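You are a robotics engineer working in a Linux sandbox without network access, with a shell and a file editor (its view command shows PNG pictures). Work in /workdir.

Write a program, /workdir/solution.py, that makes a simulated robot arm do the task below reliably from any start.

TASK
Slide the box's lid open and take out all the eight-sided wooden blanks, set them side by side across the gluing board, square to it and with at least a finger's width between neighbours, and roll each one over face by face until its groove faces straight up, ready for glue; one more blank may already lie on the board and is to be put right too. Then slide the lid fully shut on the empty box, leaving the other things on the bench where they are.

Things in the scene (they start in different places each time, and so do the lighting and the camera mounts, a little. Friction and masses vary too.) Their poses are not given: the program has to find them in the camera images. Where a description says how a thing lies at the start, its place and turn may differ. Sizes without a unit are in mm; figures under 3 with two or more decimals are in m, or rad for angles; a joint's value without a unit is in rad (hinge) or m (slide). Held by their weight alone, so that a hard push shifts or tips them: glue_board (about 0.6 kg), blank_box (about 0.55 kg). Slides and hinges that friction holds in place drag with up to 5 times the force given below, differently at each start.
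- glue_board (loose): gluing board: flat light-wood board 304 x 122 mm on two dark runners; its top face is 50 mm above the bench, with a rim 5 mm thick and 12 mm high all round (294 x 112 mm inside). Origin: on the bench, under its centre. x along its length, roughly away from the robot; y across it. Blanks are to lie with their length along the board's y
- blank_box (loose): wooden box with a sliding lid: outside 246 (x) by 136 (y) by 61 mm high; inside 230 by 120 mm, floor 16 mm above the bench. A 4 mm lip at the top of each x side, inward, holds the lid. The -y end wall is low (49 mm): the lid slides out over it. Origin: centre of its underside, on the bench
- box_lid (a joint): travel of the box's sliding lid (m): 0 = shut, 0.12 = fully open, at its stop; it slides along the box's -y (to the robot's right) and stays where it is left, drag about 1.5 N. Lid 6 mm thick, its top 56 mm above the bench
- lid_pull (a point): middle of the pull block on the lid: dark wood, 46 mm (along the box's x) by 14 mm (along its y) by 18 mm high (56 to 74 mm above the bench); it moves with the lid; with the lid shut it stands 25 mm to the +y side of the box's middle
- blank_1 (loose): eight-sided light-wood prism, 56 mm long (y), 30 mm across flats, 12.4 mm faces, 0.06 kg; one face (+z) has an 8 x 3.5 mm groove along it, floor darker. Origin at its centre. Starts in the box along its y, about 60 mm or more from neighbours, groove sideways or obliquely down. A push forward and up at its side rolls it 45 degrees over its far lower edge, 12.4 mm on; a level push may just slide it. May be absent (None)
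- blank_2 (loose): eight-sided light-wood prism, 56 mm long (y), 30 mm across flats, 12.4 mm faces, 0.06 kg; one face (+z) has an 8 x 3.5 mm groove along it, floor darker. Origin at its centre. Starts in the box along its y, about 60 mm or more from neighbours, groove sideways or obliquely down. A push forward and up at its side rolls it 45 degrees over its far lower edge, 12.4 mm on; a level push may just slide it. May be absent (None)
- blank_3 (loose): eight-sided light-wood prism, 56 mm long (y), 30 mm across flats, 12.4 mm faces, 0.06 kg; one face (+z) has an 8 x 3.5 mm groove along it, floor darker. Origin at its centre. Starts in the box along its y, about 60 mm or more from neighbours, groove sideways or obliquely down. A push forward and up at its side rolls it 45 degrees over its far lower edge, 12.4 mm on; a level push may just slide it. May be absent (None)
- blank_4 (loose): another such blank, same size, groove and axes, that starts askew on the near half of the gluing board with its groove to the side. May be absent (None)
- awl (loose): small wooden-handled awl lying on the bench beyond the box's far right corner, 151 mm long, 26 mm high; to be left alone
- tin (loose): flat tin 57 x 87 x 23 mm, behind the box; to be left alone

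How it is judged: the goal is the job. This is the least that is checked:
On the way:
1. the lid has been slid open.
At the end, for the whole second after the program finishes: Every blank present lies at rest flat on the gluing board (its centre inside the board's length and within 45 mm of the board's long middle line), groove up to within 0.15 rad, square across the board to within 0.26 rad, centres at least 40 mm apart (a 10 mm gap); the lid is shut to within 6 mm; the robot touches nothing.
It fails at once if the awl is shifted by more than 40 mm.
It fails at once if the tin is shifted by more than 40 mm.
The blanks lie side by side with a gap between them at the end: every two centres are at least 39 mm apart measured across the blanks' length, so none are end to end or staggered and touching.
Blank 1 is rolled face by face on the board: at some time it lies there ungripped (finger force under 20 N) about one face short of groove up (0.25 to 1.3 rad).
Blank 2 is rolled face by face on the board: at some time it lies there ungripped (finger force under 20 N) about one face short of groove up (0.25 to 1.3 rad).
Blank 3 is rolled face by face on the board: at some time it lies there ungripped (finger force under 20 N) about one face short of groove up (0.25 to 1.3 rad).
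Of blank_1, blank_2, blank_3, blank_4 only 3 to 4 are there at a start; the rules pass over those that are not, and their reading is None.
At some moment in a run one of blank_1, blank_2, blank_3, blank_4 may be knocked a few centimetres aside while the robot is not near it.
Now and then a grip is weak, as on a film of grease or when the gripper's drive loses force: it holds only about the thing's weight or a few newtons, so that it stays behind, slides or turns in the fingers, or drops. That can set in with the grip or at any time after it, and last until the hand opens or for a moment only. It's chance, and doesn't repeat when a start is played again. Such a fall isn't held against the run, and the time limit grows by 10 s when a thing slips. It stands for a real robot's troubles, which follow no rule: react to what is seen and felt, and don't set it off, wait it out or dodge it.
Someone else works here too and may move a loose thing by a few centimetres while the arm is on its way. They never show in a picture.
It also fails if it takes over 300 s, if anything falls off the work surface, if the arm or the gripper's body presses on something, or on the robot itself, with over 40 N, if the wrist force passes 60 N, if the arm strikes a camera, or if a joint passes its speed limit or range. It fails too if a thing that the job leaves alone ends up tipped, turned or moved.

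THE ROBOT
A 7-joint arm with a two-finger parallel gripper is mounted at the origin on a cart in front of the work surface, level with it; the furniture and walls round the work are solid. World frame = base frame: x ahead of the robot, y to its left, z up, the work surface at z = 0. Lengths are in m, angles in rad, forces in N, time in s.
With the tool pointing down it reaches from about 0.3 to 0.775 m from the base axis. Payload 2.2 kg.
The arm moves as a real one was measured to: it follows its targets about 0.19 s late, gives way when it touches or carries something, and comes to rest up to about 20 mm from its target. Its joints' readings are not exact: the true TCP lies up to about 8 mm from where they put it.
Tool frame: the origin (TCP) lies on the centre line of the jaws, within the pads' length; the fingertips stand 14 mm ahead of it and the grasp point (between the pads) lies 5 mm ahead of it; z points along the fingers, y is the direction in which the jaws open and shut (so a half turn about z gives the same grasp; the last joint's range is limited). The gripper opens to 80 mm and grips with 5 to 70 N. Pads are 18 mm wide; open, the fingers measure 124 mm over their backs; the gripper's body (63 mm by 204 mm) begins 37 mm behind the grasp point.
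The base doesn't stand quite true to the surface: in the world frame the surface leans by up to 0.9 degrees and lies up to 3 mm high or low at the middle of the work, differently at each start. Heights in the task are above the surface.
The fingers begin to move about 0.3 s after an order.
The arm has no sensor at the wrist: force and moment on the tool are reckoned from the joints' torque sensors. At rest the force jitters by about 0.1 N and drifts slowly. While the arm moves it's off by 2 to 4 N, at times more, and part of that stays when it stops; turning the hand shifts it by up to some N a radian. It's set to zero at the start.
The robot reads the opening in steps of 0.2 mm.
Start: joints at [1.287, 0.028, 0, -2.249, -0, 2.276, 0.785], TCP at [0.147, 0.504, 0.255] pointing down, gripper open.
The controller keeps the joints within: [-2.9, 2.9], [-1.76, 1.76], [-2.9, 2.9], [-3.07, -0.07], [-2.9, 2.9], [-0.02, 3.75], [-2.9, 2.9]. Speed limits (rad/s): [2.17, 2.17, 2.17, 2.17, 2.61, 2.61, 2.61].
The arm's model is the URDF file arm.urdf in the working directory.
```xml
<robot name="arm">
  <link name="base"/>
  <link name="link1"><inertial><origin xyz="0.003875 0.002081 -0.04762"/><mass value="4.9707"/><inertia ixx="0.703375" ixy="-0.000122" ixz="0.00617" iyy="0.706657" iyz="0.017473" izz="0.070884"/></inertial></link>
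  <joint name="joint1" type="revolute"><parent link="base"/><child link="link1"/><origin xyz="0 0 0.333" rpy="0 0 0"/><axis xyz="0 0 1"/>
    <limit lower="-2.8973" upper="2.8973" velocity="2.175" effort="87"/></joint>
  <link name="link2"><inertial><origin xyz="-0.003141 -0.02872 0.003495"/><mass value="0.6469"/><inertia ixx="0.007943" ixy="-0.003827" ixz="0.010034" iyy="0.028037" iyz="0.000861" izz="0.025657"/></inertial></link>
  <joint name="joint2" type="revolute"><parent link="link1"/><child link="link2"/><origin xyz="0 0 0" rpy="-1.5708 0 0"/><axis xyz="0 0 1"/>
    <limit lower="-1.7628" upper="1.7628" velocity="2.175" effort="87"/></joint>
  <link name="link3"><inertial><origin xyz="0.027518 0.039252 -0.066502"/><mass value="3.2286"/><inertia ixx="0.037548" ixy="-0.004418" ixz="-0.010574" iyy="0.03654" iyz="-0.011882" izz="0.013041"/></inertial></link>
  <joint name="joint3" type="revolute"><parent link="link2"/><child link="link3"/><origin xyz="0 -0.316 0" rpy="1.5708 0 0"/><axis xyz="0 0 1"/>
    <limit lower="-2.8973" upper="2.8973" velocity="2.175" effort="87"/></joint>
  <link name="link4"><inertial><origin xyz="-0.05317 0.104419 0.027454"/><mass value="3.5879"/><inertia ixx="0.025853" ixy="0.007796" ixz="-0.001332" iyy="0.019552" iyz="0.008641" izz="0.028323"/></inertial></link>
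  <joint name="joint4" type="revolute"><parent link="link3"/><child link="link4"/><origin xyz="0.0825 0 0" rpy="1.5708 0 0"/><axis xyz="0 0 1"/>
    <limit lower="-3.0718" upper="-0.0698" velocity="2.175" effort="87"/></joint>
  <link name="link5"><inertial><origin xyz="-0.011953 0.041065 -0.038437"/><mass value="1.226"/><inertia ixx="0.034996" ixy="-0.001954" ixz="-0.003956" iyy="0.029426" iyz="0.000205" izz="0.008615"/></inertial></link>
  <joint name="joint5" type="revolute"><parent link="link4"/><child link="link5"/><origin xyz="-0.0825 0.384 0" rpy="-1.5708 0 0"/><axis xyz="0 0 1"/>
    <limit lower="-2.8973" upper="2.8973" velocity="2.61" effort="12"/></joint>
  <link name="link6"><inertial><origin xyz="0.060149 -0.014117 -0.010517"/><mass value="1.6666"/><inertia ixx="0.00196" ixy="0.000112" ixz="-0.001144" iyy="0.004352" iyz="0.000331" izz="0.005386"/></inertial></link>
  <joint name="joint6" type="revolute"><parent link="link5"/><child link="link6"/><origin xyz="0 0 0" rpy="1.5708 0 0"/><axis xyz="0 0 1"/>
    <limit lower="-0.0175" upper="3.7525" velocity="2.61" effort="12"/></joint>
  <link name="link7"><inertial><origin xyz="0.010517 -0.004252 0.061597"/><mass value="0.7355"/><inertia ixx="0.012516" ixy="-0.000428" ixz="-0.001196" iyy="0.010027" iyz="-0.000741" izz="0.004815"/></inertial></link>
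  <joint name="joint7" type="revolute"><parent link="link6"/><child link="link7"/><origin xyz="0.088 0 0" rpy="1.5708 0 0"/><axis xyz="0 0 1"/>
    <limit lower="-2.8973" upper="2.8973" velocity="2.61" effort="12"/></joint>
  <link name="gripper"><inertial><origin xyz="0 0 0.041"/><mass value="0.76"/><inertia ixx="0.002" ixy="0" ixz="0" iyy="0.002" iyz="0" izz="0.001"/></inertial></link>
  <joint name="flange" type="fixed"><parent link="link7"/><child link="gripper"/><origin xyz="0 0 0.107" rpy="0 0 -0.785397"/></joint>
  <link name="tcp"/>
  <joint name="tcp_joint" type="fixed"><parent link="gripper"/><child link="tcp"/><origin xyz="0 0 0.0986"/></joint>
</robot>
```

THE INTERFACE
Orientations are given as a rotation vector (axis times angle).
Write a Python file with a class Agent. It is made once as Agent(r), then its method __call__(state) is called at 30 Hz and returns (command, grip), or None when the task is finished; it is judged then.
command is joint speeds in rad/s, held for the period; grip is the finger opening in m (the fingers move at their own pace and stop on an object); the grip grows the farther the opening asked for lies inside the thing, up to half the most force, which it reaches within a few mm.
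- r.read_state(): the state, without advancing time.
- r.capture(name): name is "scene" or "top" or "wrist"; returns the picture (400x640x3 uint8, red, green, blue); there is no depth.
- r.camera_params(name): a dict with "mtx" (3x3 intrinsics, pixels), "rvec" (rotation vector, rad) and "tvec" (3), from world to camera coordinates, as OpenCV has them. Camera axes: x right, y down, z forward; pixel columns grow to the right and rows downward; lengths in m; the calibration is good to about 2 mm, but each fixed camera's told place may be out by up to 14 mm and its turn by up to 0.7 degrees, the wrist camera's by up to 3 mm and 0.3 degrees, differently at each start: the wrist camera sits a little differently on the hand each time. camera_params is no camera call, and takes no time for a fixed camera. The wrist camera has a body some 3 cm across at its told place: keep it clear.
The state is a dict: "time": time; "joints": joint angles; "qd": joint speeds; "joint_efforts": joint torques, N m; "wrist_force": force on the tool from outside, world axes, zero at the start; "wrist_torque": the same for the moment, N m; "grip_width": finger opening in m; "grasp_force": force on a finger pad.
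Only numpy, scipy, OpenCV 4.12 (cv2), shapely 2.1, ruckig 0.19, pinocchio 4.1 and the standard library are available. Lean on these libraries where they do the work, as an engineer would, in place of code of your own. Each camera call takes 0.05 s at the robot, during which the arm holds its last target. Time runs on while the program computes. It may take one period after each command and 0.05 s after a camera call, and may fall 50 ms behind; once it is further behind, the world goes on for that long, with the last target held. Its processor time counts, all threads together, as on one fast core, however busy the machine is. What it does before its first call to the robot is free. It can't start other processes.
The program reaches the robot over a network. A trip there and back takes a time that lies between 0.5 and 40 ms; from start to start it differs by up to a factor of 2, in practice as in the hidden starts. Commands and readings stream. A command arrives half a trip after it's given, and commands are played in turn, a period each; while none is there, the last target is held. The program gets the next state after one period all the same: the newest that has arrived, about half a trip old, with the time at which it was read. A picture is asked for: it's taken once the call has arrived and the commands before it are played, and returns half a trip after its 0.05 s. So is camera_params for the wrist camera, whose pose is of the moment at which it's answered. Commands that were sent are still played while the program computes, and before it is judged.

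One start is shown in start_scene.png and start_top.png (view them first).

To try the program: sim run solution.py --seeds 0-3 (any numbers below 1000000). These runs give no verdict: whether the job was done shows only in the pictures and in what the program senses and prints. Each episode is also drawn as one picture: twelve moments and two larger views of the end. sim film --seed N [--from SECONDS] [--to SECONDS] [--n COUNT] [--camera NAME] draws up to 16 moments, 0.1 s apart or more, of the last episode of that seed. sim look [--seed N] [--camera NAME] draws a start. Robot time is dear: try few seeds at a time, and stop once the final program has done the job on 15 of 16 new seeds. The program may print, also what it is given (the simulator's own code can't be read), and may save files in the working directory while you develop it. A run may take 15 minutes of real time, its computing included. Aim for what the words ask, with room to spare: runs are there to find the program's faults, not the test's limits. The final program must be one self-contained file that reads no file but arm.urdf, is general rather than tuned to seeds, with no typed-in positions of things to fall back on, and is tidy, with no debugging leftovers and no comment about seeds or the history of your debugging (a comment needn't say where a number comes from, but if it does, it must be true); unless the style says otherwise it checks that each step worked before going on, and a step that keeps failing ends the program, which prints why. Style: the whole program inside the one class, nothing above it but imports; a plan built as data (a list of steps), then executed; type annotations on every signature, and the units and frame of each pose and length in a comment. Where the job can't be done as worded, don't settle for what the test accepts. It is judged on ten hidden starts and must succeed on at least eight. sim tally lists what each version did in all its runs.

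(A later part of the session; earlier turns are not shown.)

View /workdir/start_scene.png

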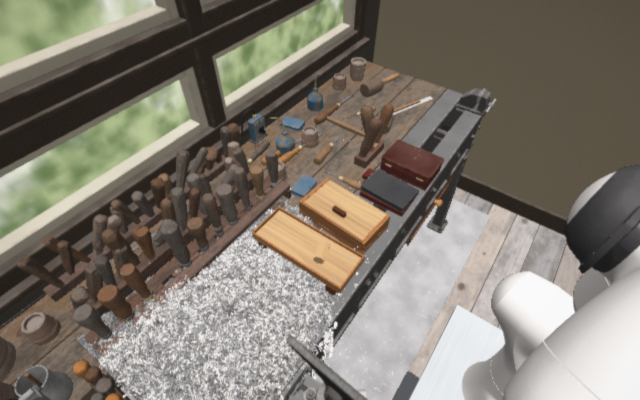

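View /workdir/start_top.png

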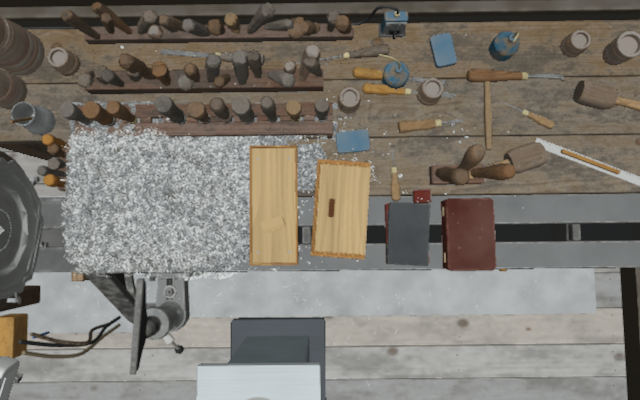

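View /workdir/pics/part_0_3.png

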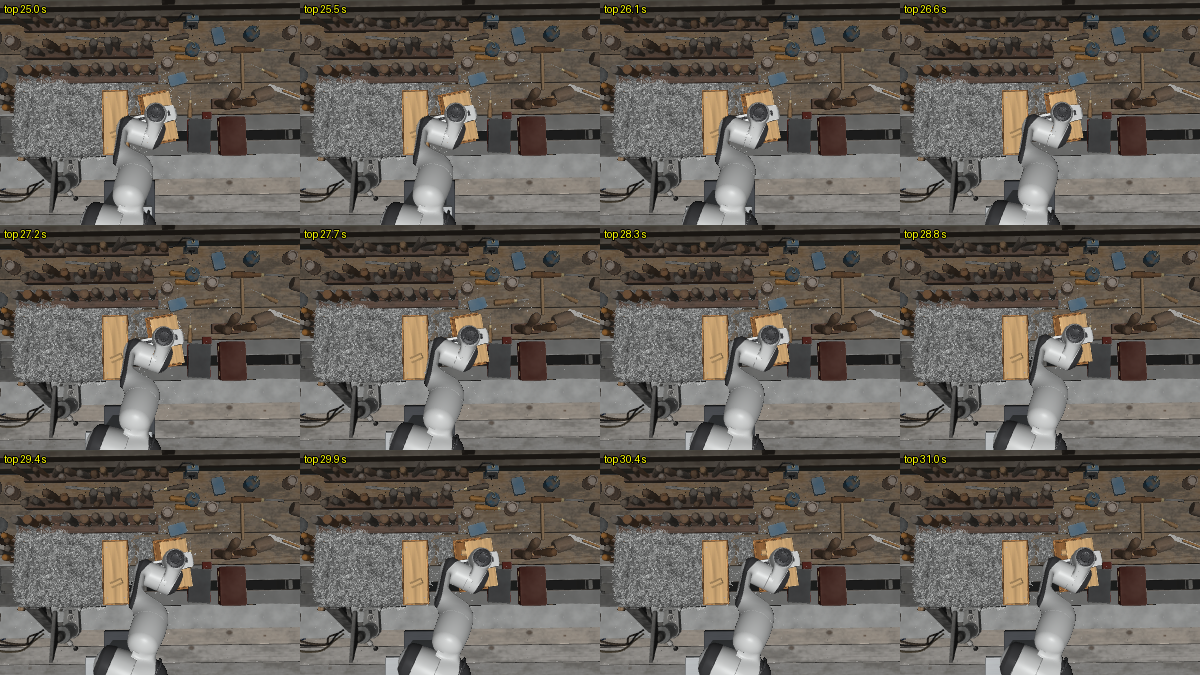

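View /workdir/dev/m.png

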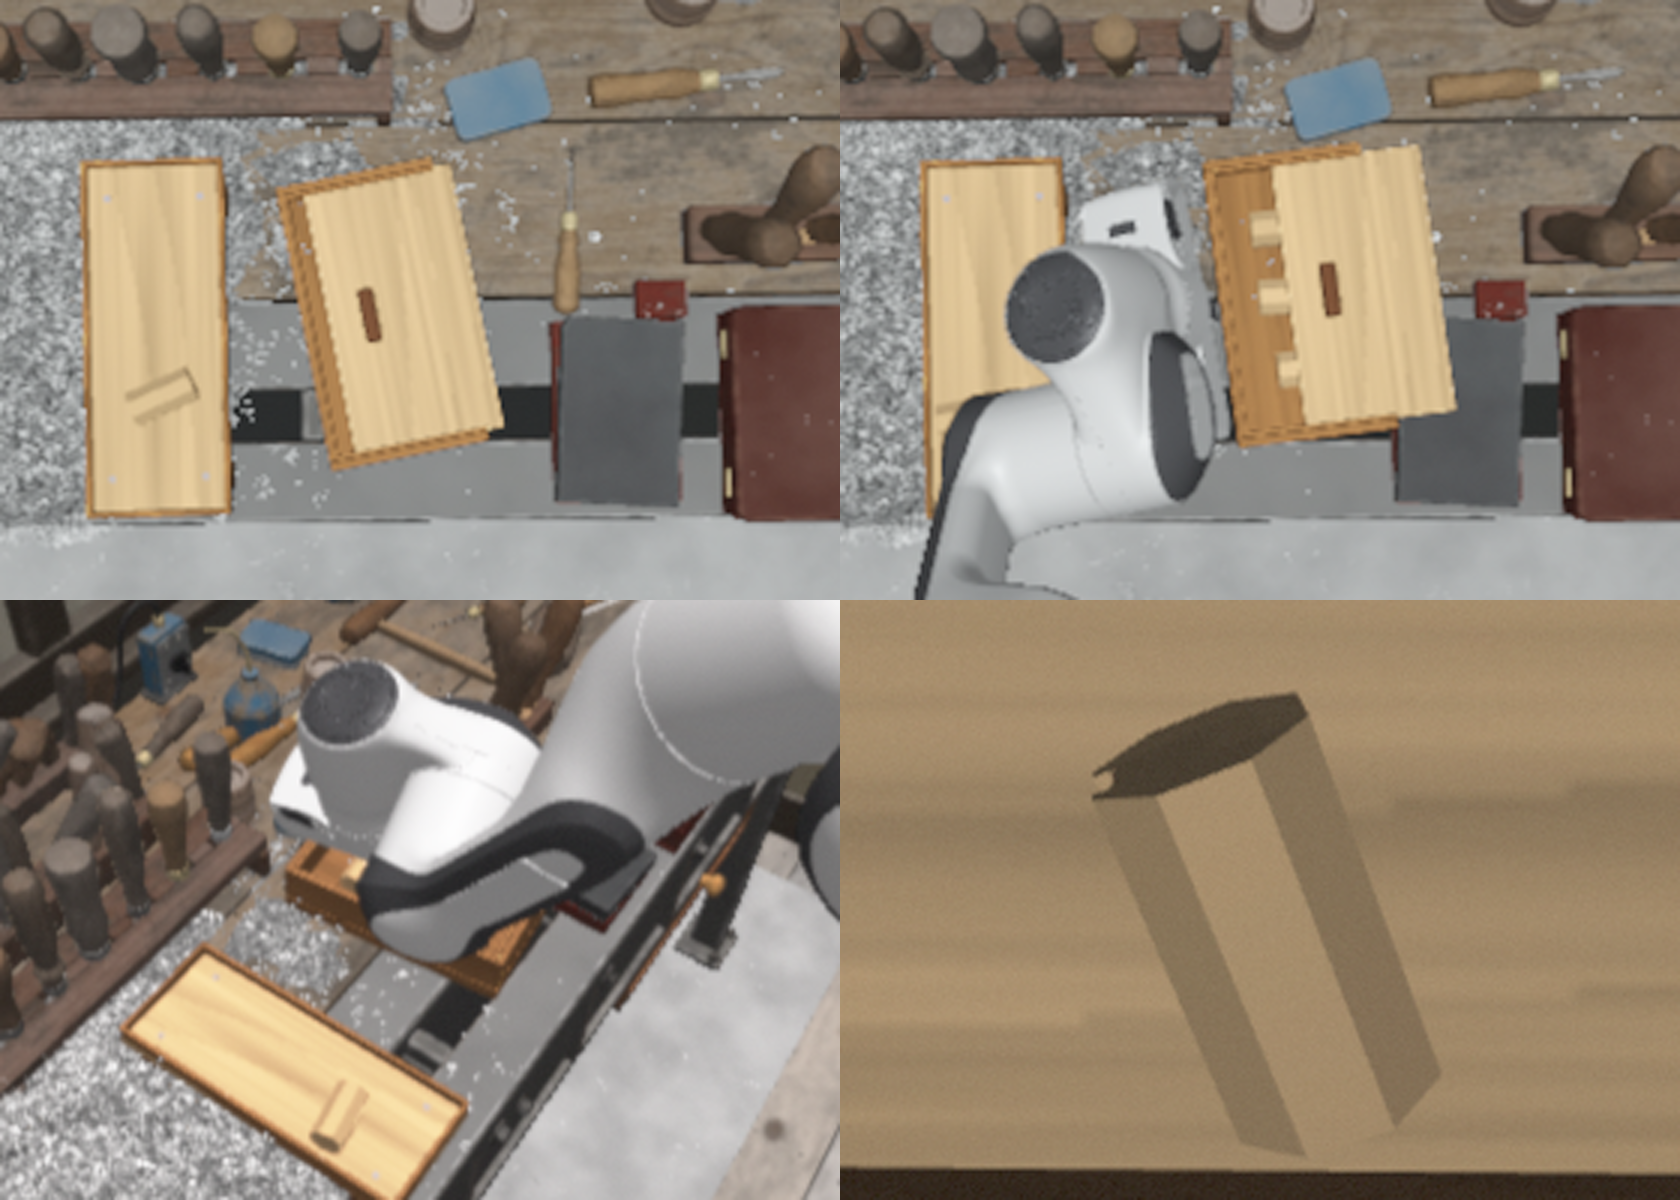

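```bash
cd /workdir; cat > dev/plot.py <<'E'
import cv2,numpy as np
def plot(panels,fn='dev/m.png',W=1800,H=170):
    out=[]
    for name,t,ys in panels:
        im=np.full((H,W,3),255,np.uint8); lo=min(np.min(y) for y in ys); hi=max(np.max(y) for y in ys)+1e-9
        if lo<0<hi: cv2.line(im,(0,int(H-5-(0-lo)/(hi-lo)*(H-10))),(W,int(H-5-(0-lo)/(hi-lo)*(H-10))),(200,200,200))
        for k in range(int(t[0])+1,int(t[-1])+1):
            x=int((k-t[0])/(t[-1]-t[0])*W); cv2.line(im,(x,0),(x,H),(235,235,235))
            if k%2==0: cv2.putText(im,str(k),(x,H-3),0,.35,(0,0,0))
        for y,c in zip(ys,[(0,0,220),(0,160,0),(220,0,0),(0,0,0),(200,0,200)]):
            cv2.polylines(im,[np.c_[(t-t[0])/(t[-1]-t[0])*W,H-5-(y-lo)/(hi-lo)*(H-10)].astype(np.int32)],False,c,1,cv2.LINE_AA)
        cv2.putText(im,f'{name} [{lo:.4g},{hi:.4g}]',(5,15),0,.5,(0,0,0)); im[-1]=0; out.append(im)
    cv2.imwrite(fn,np.vstack(out))
E
python - <<'E'
import sys; sys.path.insert(0,'dev')
from plot import plot
import pickle,numpy as np,pinocchio as pin
np.set_printoptions(precision=3,suppress=True,linewidth=160)
log,sh=pickle.load(open('dev/p1_16136.pk','rb'))
log=[l for l in log if l['time']<25]
g=lambda k:np.array([l[k] for l in log])
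t,q,qc,qd,tau=g('time'),g('joints'),g('qc'),g('qd'),g('joint_efforts')
m=pin.buildModelFromUrdf('arm.urdf'); d=m.createData()
G=np.array([pin.computeGeneralizedGravity(m,d,x).copy() for x in q])
print(np.diff(t)[:20])
plot([(f'j{j+1}',t,[qc[:,j]-q[:,j],qd[:,j]*.19,(tau-G)[:,j]/100]) for j in range(7)])
v=np.gradient(qc,axis=0)*30
for j in range(7):
    k=abs(qd[:,j])>.01
    A=np.c_[qd[:,j],np.sign(qd[:,j]),np.ones(len(t)),np.gradient(qd[:,j])*30][k]; y=(qc-q)[k,j]
    c=np.linalg.lstsq(A,y,rcond=None)[0]; print(j,k.sum(),c,np.std(A@c-y))
E
```

View /workdir/dev/m.png

```text
[0.083 0.033 0.033 0.033 0.033 0.033 0.033 0.033 0.033 0.033 0.033 0.033 0.033 0.033 0.033 0.033 0.033 0.033 0.033 0.033]
0 316 [ 0.188  0.015 -0.002  0.013] 0.0034510018994645137
1 297 [ 0.247  0.018 -0.015  0.036] 0.008182754687148474
2 290 [0.138 0.014 0.004 0.019] 0.006189996540081078
3 353 [ 0.238  0.022 -0.007  0.023] 0.008732367561649449
4 132 [0.116 0.019 0.001 0.01 ] 0.0034425347363466483
5 308 [ 0.208  0.025 -0.005  0.017] 0.004955935710080591
6 372 [0.204 0.02  0.006 0.018] 0.005785492903868231
```

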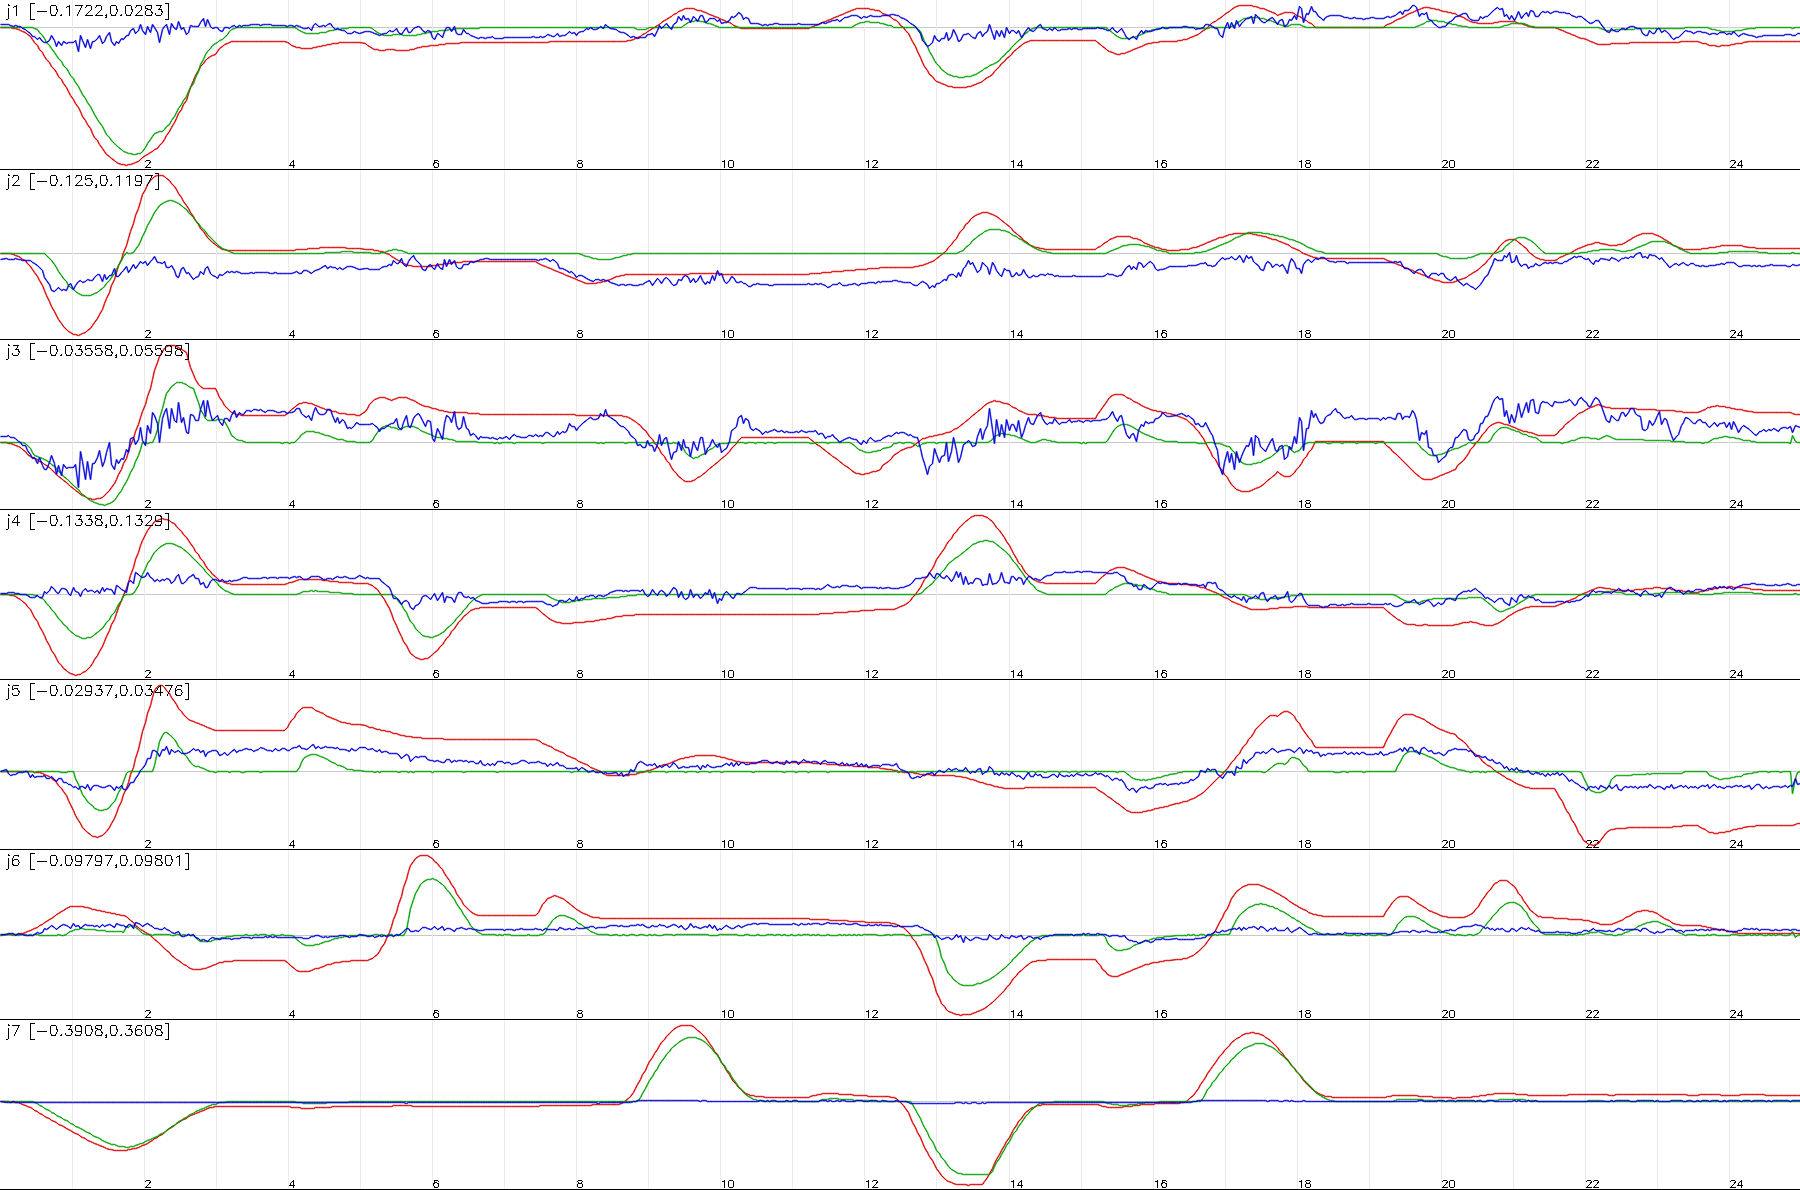

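```bash
cd /workdir; cat > dev/fit.py <<'E'
import sys; sys.path.insert(0,'dev')
from plot import plot
import pickle,numpy as np,pinocchio as pin
from scipy.optimize import least_squares
from scipy.ndimage import gaussian_filter1d as gf
np.set_printoptions(precision=3,suppress=True,linewidth=160)
log,sh=pickle.load(open('dev/p1_16136.pk','rb'))
log=[l for l in log if l['time']<24]
g=lambda k:np.array([l[k] for l in log])
t,q,qc,qd,tau=g('time'),g('joints'),g('qc'),g('qd'),g('joint_efforts')
m=pin.buildModelFromUrdf('arm.urdf'); d=m.createData(); f=m.getFrameId('tcp')
qdd=gf(np.gradient(qd,t,axis=0),1,axis=0)
J=np.array([pin.computeFrameJacobian(m,d,x,f,pin.LOCAL_WORLD_ALIGNED).copy() for x in q])
I=np.array([pin.rnea(m,d,a,b,c)-pin.computeGeneralizedGravity(m,m.createData(),a) for a,b,c in zip(q,qd,qdd)])
Kq=np.array([40,30,50,25,35,25,10.]);Dq=np.array([4,6,5,5,3,2,1.])
def tq(x):
    Js=J.copy(); r=np.array([pin.framesForwardKinematics(m,d,a) or d.oMf[f].rotation[:,2]*x[5] for a in q])
    Js[:,:3]+=np.cross(J[:,3:].transpose(0,2,1),r[:,None]).transpose(0,2,1)
    e=np.array([np.interp(t-x[0],t,qc[:,j]) for j in range(7)]).T-q
    K=np.diag(Kq)+np.einsum('nki,k,nkj->nij',Js,[x[1]]*3+[x[2]]*3,Js); D=np.diag(Dq)+np.einsum('nki,k,nkj->nij',Js,[x[3]]*3+[x[4]]*3,Js)
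    return np.einsum('nij,nj->ni',K,e)-np.einsum('nij,nj->ni',D,qd)-I
def res(x):
    T=tq(x); r=T-x[6:13]*np.sign(qd)-x[13:20]-x[20:27]*qd-x[27:34]*qdd
    return (r*(abs(qd)>.015)).ravel()
x=least_squares(res,np.r_[.07,400,15,37,2,-.1,np.ones(7),np.zeros(21)],x_scale='jac').x
print(x[:6]);print(x[6:].reshape(4,7),res(x).reshape(-1,7).std(0)); np.save('dev/x.npy',x)
T=tq(x)-x[20:27]*qd-x[27:34]*qdd
plot([(f'j{j+1}',t,[T[:,j],np.clip(qd[:,j]*30,-1,1)*x[6+j]+x[13+j]]) for j in range(7)])
E
python dev/fit.py
```

View /workdir/dev/m.png

```text
[  0.085 378.019  15.703  38.628   2.265  -0.1  ]
[[ 0.735  1.108  0.64   0.902  0.728  0.745  0.454]
 [-0.105 -0.889  0.065 -0.183  0.099 -0.159  0.129]
 [ 0.917  0.385  0.821  0.476 -0.101  0.413  0.045]
 [ 0.182  0.381  0.226  0.209  0.084  0.099  0.084]] [0.039 0.061 0.046 0.094 0.014 0.028 0.011]
```

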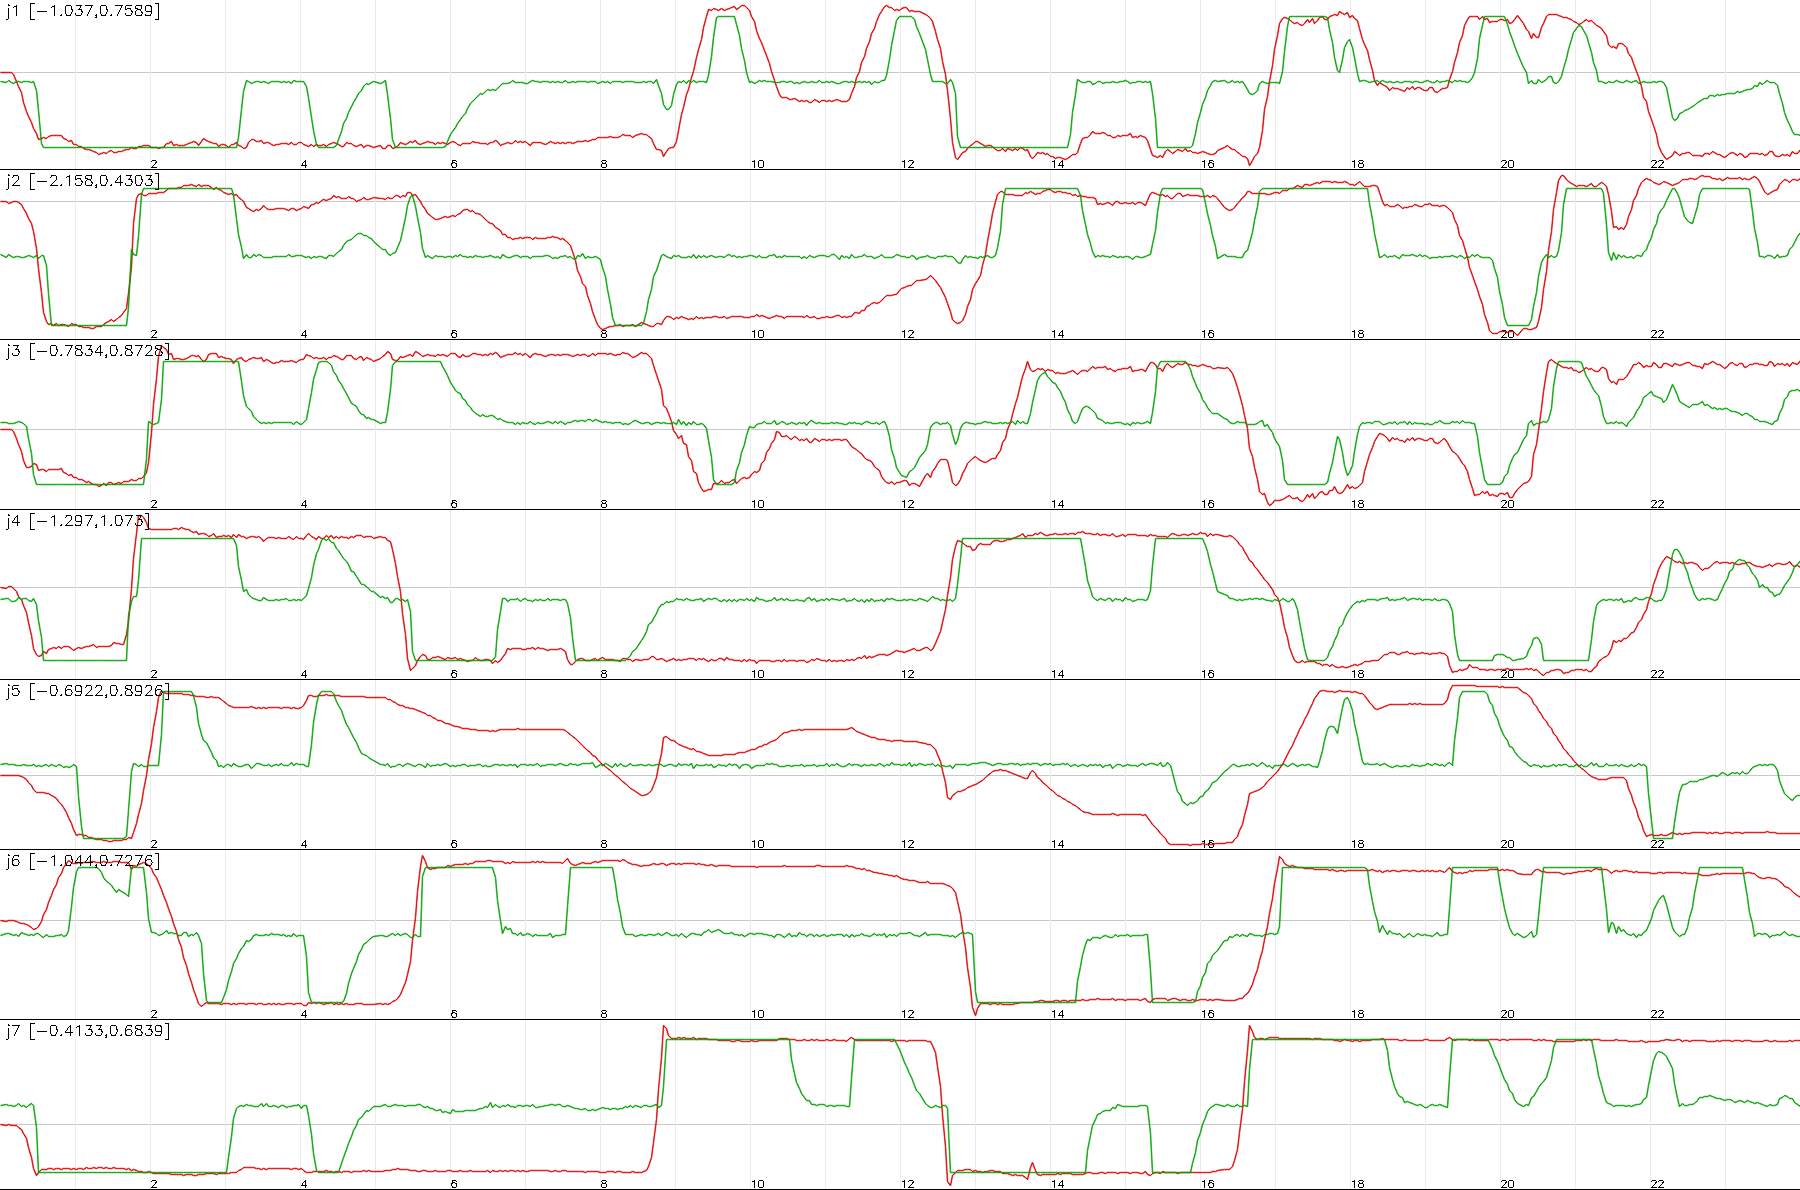

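```bash
cd /workdir; cat > dev/ctl.py <<'E'
import sys; sys.path.insert(0,'dev')
exec(open('dev/base.txt').read())
from plot import plot
x=np.load('dev/x.npy')
Kq=np.array([40,30,50,25,35,25,10.]);Dq=np.array([4,6,5,5,3,2,1.])
b=Base(None); m,d,f=b.m,b.d,b.f; ff=m.getFrameId('gripper')
def KD(q):
    J=pin.computeFrameJacobian(m,d,q,ff,pin.LOCAL_WORLD_ALIGNED)
    return np.diag(Kq)+J.T@np.diag([380]*3+[15.5]*3)@J, np.diag(Dq+x[20:27])+J.T@np.diag([38]*3+[2.2]*3)@J
def MM(q):
    M=pin.crba(m,d,q); return np.triu(M)+np.triu(M,1).T+np.diag(x[27:34])
def path():
    b.p=np.array([.55,0,.2]); b.R=b.rot(1.57); b.qd=b.ik(b.p,b.R,np.array([0,.3,0,-2,0,2.3,-.78])); out=[];mk=[]
    for dp,dy,T in [([0,0,0],0,.5),([.03,-.2,0],.2,1.4),([0,0,-.12],0,1.2),([0,0,.1],0,1),([-.1,.2,-.05],-.2,1.4),([0,0,-.06],0,1),([.01,0,0],0,.6),([.012,0,.012],0,.9),([-.01,0,-.012],0,.6),([.002,0,0],0,.3),([.2,0,.05],-1.5,1.8),([0,0,-.05],0,.8)]:
        for _ in b.move(b.p+dp,pin.exp3(np.array([0,0,dy*1.]))@b.R,T): out.append(b.qd.copy())
        for _ in range(18): out.append(b.qd.copy())
        mk.append(len(out)-1)
    return np.array(out),mk
Q,mk=path(); P=np.array([b.fk(q)[:3,3] for q in Q])
def sim(par,seed,show=False):
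    kf,e0,v0,kp,ki=par
    rg=np.random.default_rng(seed); fr=x[6:13]*rg.uniform(.8,1.2,7); bias=rg.normal(0,.3,7)*x[6:13]; dl=rg.uniform(.07,.105)
    q=Q[0].copy(); v=np.zeros(7); qc=q.copy(); C=[]; I=np.zeros(7); out=[]; lam=np.zeros(7); h=1/240; vp=np.zeros(7)
    for k in range(len(Q)):
        r=Q[k]; vr=(r-Q[max(k-1,0)])*30; ar=(vr-vp)*30; vp=vr
        e=.55*Q[max(k-3,0)]+.45*Q[max(k-2,0)]-q
        K,D=KD(r); s=np.clip(vr/v0+e/e0,-1,1)
        I=I+ki/30*(K@np.clip(e,-.01,.01))
        c=r+kp*e+np.linalg.solve(K,D@vr+MM(r)@ar+kf*x[6:13]*s+I)
        qc=qc+np.clip(c-qc,-1.9/30,1.9/30); C.append(qc); out.append(q.copy())
        K,D=KD(q); M=MM(q); A=np.linalg.inv(M+h*D)
        for i in range(8):
            u=max(k+i/8-dl*30,0); i0=int(u); tg=C[i0]+(C[min(i0+1,k)]-C[i0])*(u-i0)
            v=A@(M@v+h*(K@(tg-q)-bias+lam))
            for it in range(2):
                for j in range(7):
                    n=min(max(lam[j]-v[j]/A[j,j]/h,-fr[j]),fr[j]); v=v+A[:,j]*h*(n-lam[j]); lam[j]=n
            q=q+h*v
    T=[b.fk(a) for a in out]; E=(np.array([a[:3,3] for a in T])[3:]-.55*P[:-3]-.45*P[1:-2])*1e3
    W=np.array([pin.log3(a[:3,:3]@b.fk(r)[:3,:3].T) for a,r in zip(T[3:],.55*Q[:-3]+.45*Q[1:-2])])*1e3
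    if show: return [('e',np.arange(len(E))/30,list(E.T)),('w',np.arange(len(E))/30,list(W.T))]
    n=np.linalg.norm(E,axis=1); ii=np.array(mk[1:])-3
    return n[60:].mean(),n[60:].max(),n[ii-9].mean(),n[ii].mean(),np.linalg.norm(W[ii],axis=1).mean(),n[mk[5]:mk[8]].mean()
if __name__=='__main__':
    from multiprocessing import Pool
    import itertools
    ps=[(kf,e0,v0,kp,ki) for kf in(.7,.9) for e0 in (.002,.005) for v0 in(.01,) for kp in(0,.5,1) for ki in(1,2.5)]
    def F(p): return np.mean([sim(p,s) for s in range(4)],0)
    for p,r in zip(ps,Pool(4).map(F,ps)): print(p,r)
E
OMP_NUM_THREADS=1 python dev/ctl.py
```

```text
(0.7, 0.002, 0.01, 0, 1) [1.7146 4.9711 1.2906 1.0688 3.6926 1.2981]
(0.7, 0.002, 0.01, 0, 2.5) [1.7465 5.5267 1.2351 0.8418 2.558  1.3121]
(0.7, 0.002, 0.01, 0.5, 1) [1.2137 4.8326 0.7924 0.6966 2.5651 0.8819]
(0.7, 0.002, 0.01, 0.5, 2.5) [1.2669 4.6501 0.8385 0.5497 1.6354 0.8515]
(0.7, 0.002, 0.01, 1, 1) [1.0699 4.4999 0.6938 0.5829 2.2987 0.7649]
(0.7, 0.002, 0.01, 1, 2.5) [1.1333 4.6641 0.7026 0.5763 1.5553 0.7461]
(0.7, 0.005, 0.01, 0, 1) [1.8224 4.8816 1.4804 1.3033 4.3638 1.4197]
(0.7, 0.005, 0.01, 0, 2.5) [1.8716 5.6486 1.445  1.0743 2.6282 1.5239]
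(0.7, 0.005, 0.01, 0.5, 1) [1.2576 4.8532 0.8371 0.7983 2.9573 0.9342]
(0.7, 0.005, 0.01, 0.5, 2.5) [1.3756 5.221  0.891  0.7711 2.0244 0.9885]
(0.7, 0.005, 0.01, 1, 1) [1.171  4.5297 0.8874 0.8101 2.696  0.8703]
(0.7, 0.005, 0.01, 1, 2.5) [1.2359 5.2325 0.8909 0.7155 2.0215 0.9259]
(0.9, 0.002, 0.01, 0, 1) [1.2517 3.9672 0.7308 0.6723 1.8789 0.7794]
(0.9, 0.002, 0.01, 0, 2.5) [1.4304 4.5084 1.0032 0.7202 1.9654 0.8361]
(0.9, 0.002, 0.01, 0.5, 1) [0.9879 3.499  0.6506 0.4864 1.565  0.596 ]
(0.9, 0.002, 0.01, 0.5, 2.5) [1.0668 3.8517 0.8144 0.4825 1.2261 0.616 ]
(0.9, 0.002, 0.01, 1, 1) [0.8683 3.2536 0.5386 0.4574 1.4421 0.5954]
(0.9, 0.002, 0.01, 1, 2.5) [0.976  3.6778 0.6531 0.5436 1.314  0.6284]
(0.9, 0.005, 0.01, 0, 1) [1.4081 4.1046 1.0304 0.9961 2.3403 0.917 ]
(0.9, 0.005, 0.01, 0, 2.5) [1.6297 4.9355 1.1636 1.0004 2.6617 1.1345]
(0.9, 0.005, 0.01, 0.5, 1) [1.1041 3.5262 0.8015 0.7852 2.0217 0.7303]
(0.9, 0.005, 0.01, 0.5, 2.5) [1.2112 4.2637 0.8983 0.7117 1.8555 0.7579]
(0.9, 0.005, 0.01, 1, 1) [0.9839 3.3394 0.7454 0.656  1.7981 0.6706]
(0.9, 0.005, 0.01, 1, 2.5) [1.1074 3.9439 0.8649 0.6707 1.5116 0.8567]
```

```bash
cd /workdir; python - <<'E'
import pickle,numpy as np,cv2
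exec(open('dev/base.txt').read())
b=Base(None)
log,sh=pickle.load(open('dev/p1_16136.pk','rb'))
out=[]
for i in (7,10,12):
    c,im,cp,q,w=sh[i]; T=b.fk(q)
    M=np.eye(4);M[:3,:3]=cv2.Rodrigues(cp['rvec'])[0];M[:3,3]=cp['tvec']; print(np.linalg.inv(M@T)[:3,3],w)
    im=(255*(im[310:400,130:550,::-1]/255.)**.6).astype('u1'); im=cv2.resize(im,None,fx=4,fy=4,interpolation=cv2.INTER_CUBIC)
    for sg in(-1,1):
      for x,y,z in [(9,0,14),(9,10,14),(9,0,4),(9,10,4),(9,20,4),(-9,0,14),(9,20,-6)]:
        p=cp['mtx']@(M@T@np.array([x/1e3,sg*(w/2+y/1e3),z/1e3,1]))[:3]; p=(p[:2]/p[2]-[130,310]+.5)*4
        cv2.circle(im,tuple(p.astype(int)),3,(0,0,255),-1)
    out.append(im)
cv2.imwrite('dev/m.png',np.vstack(out))
a=cv2.resize(sh[4][1][10:290,90:560,::-1],None,fx=3.5,fy=3.5,interpolation=cv2.INTER_CUBIC)
cv2.imwrite('dev/m2.png',a)
E
```

View /workdir/dev/m.png

View /workdir/dev/m2.png

```text
[ 0.0766 -0.0039 -0.0784] 0.044974
[ 0.0764 -0.004  -0.0775] 0.049946
[ 0.0764 -0.0041 -0.0786] 0.000452
```

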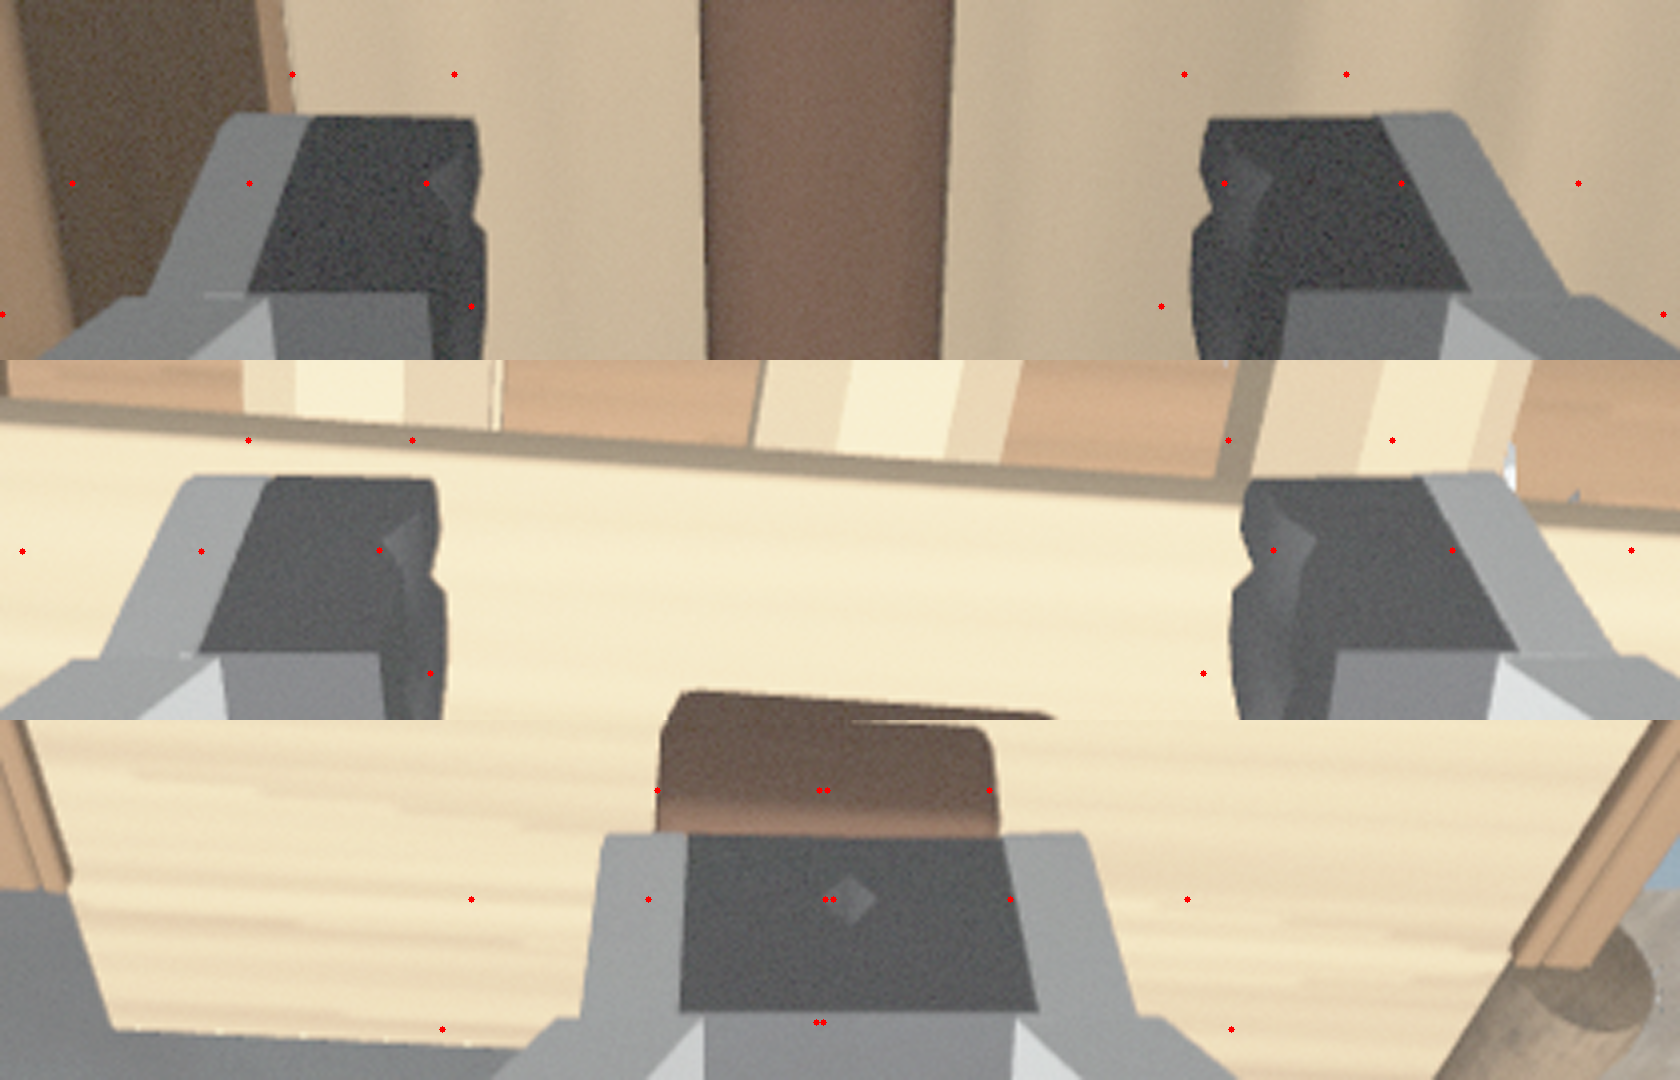

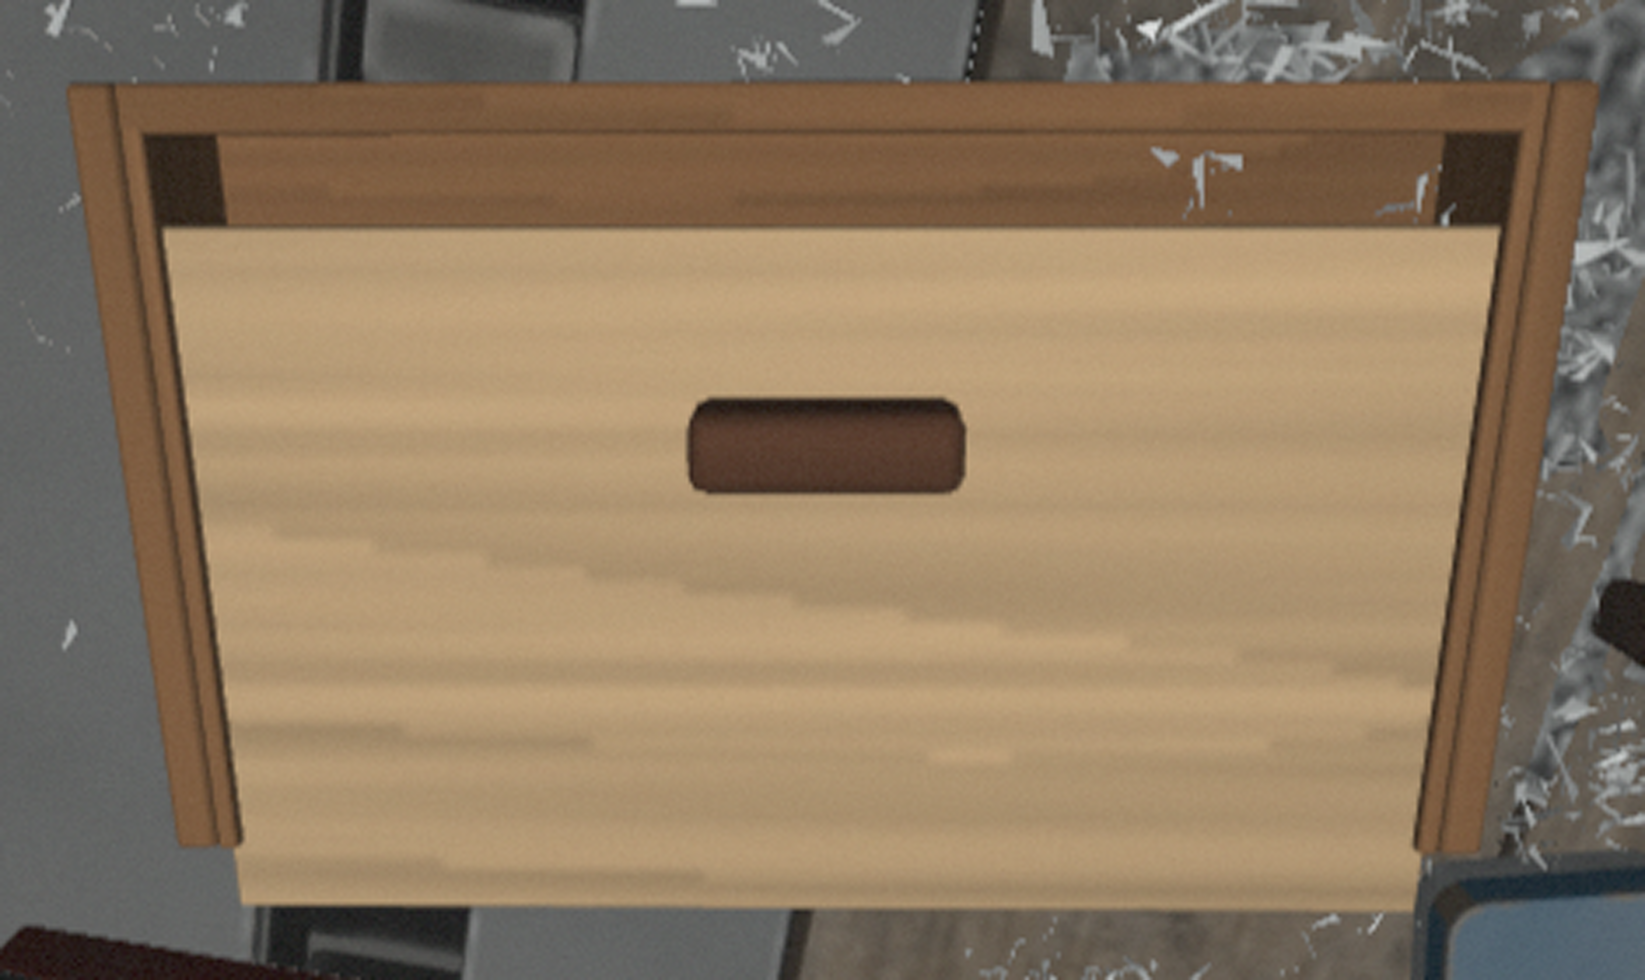

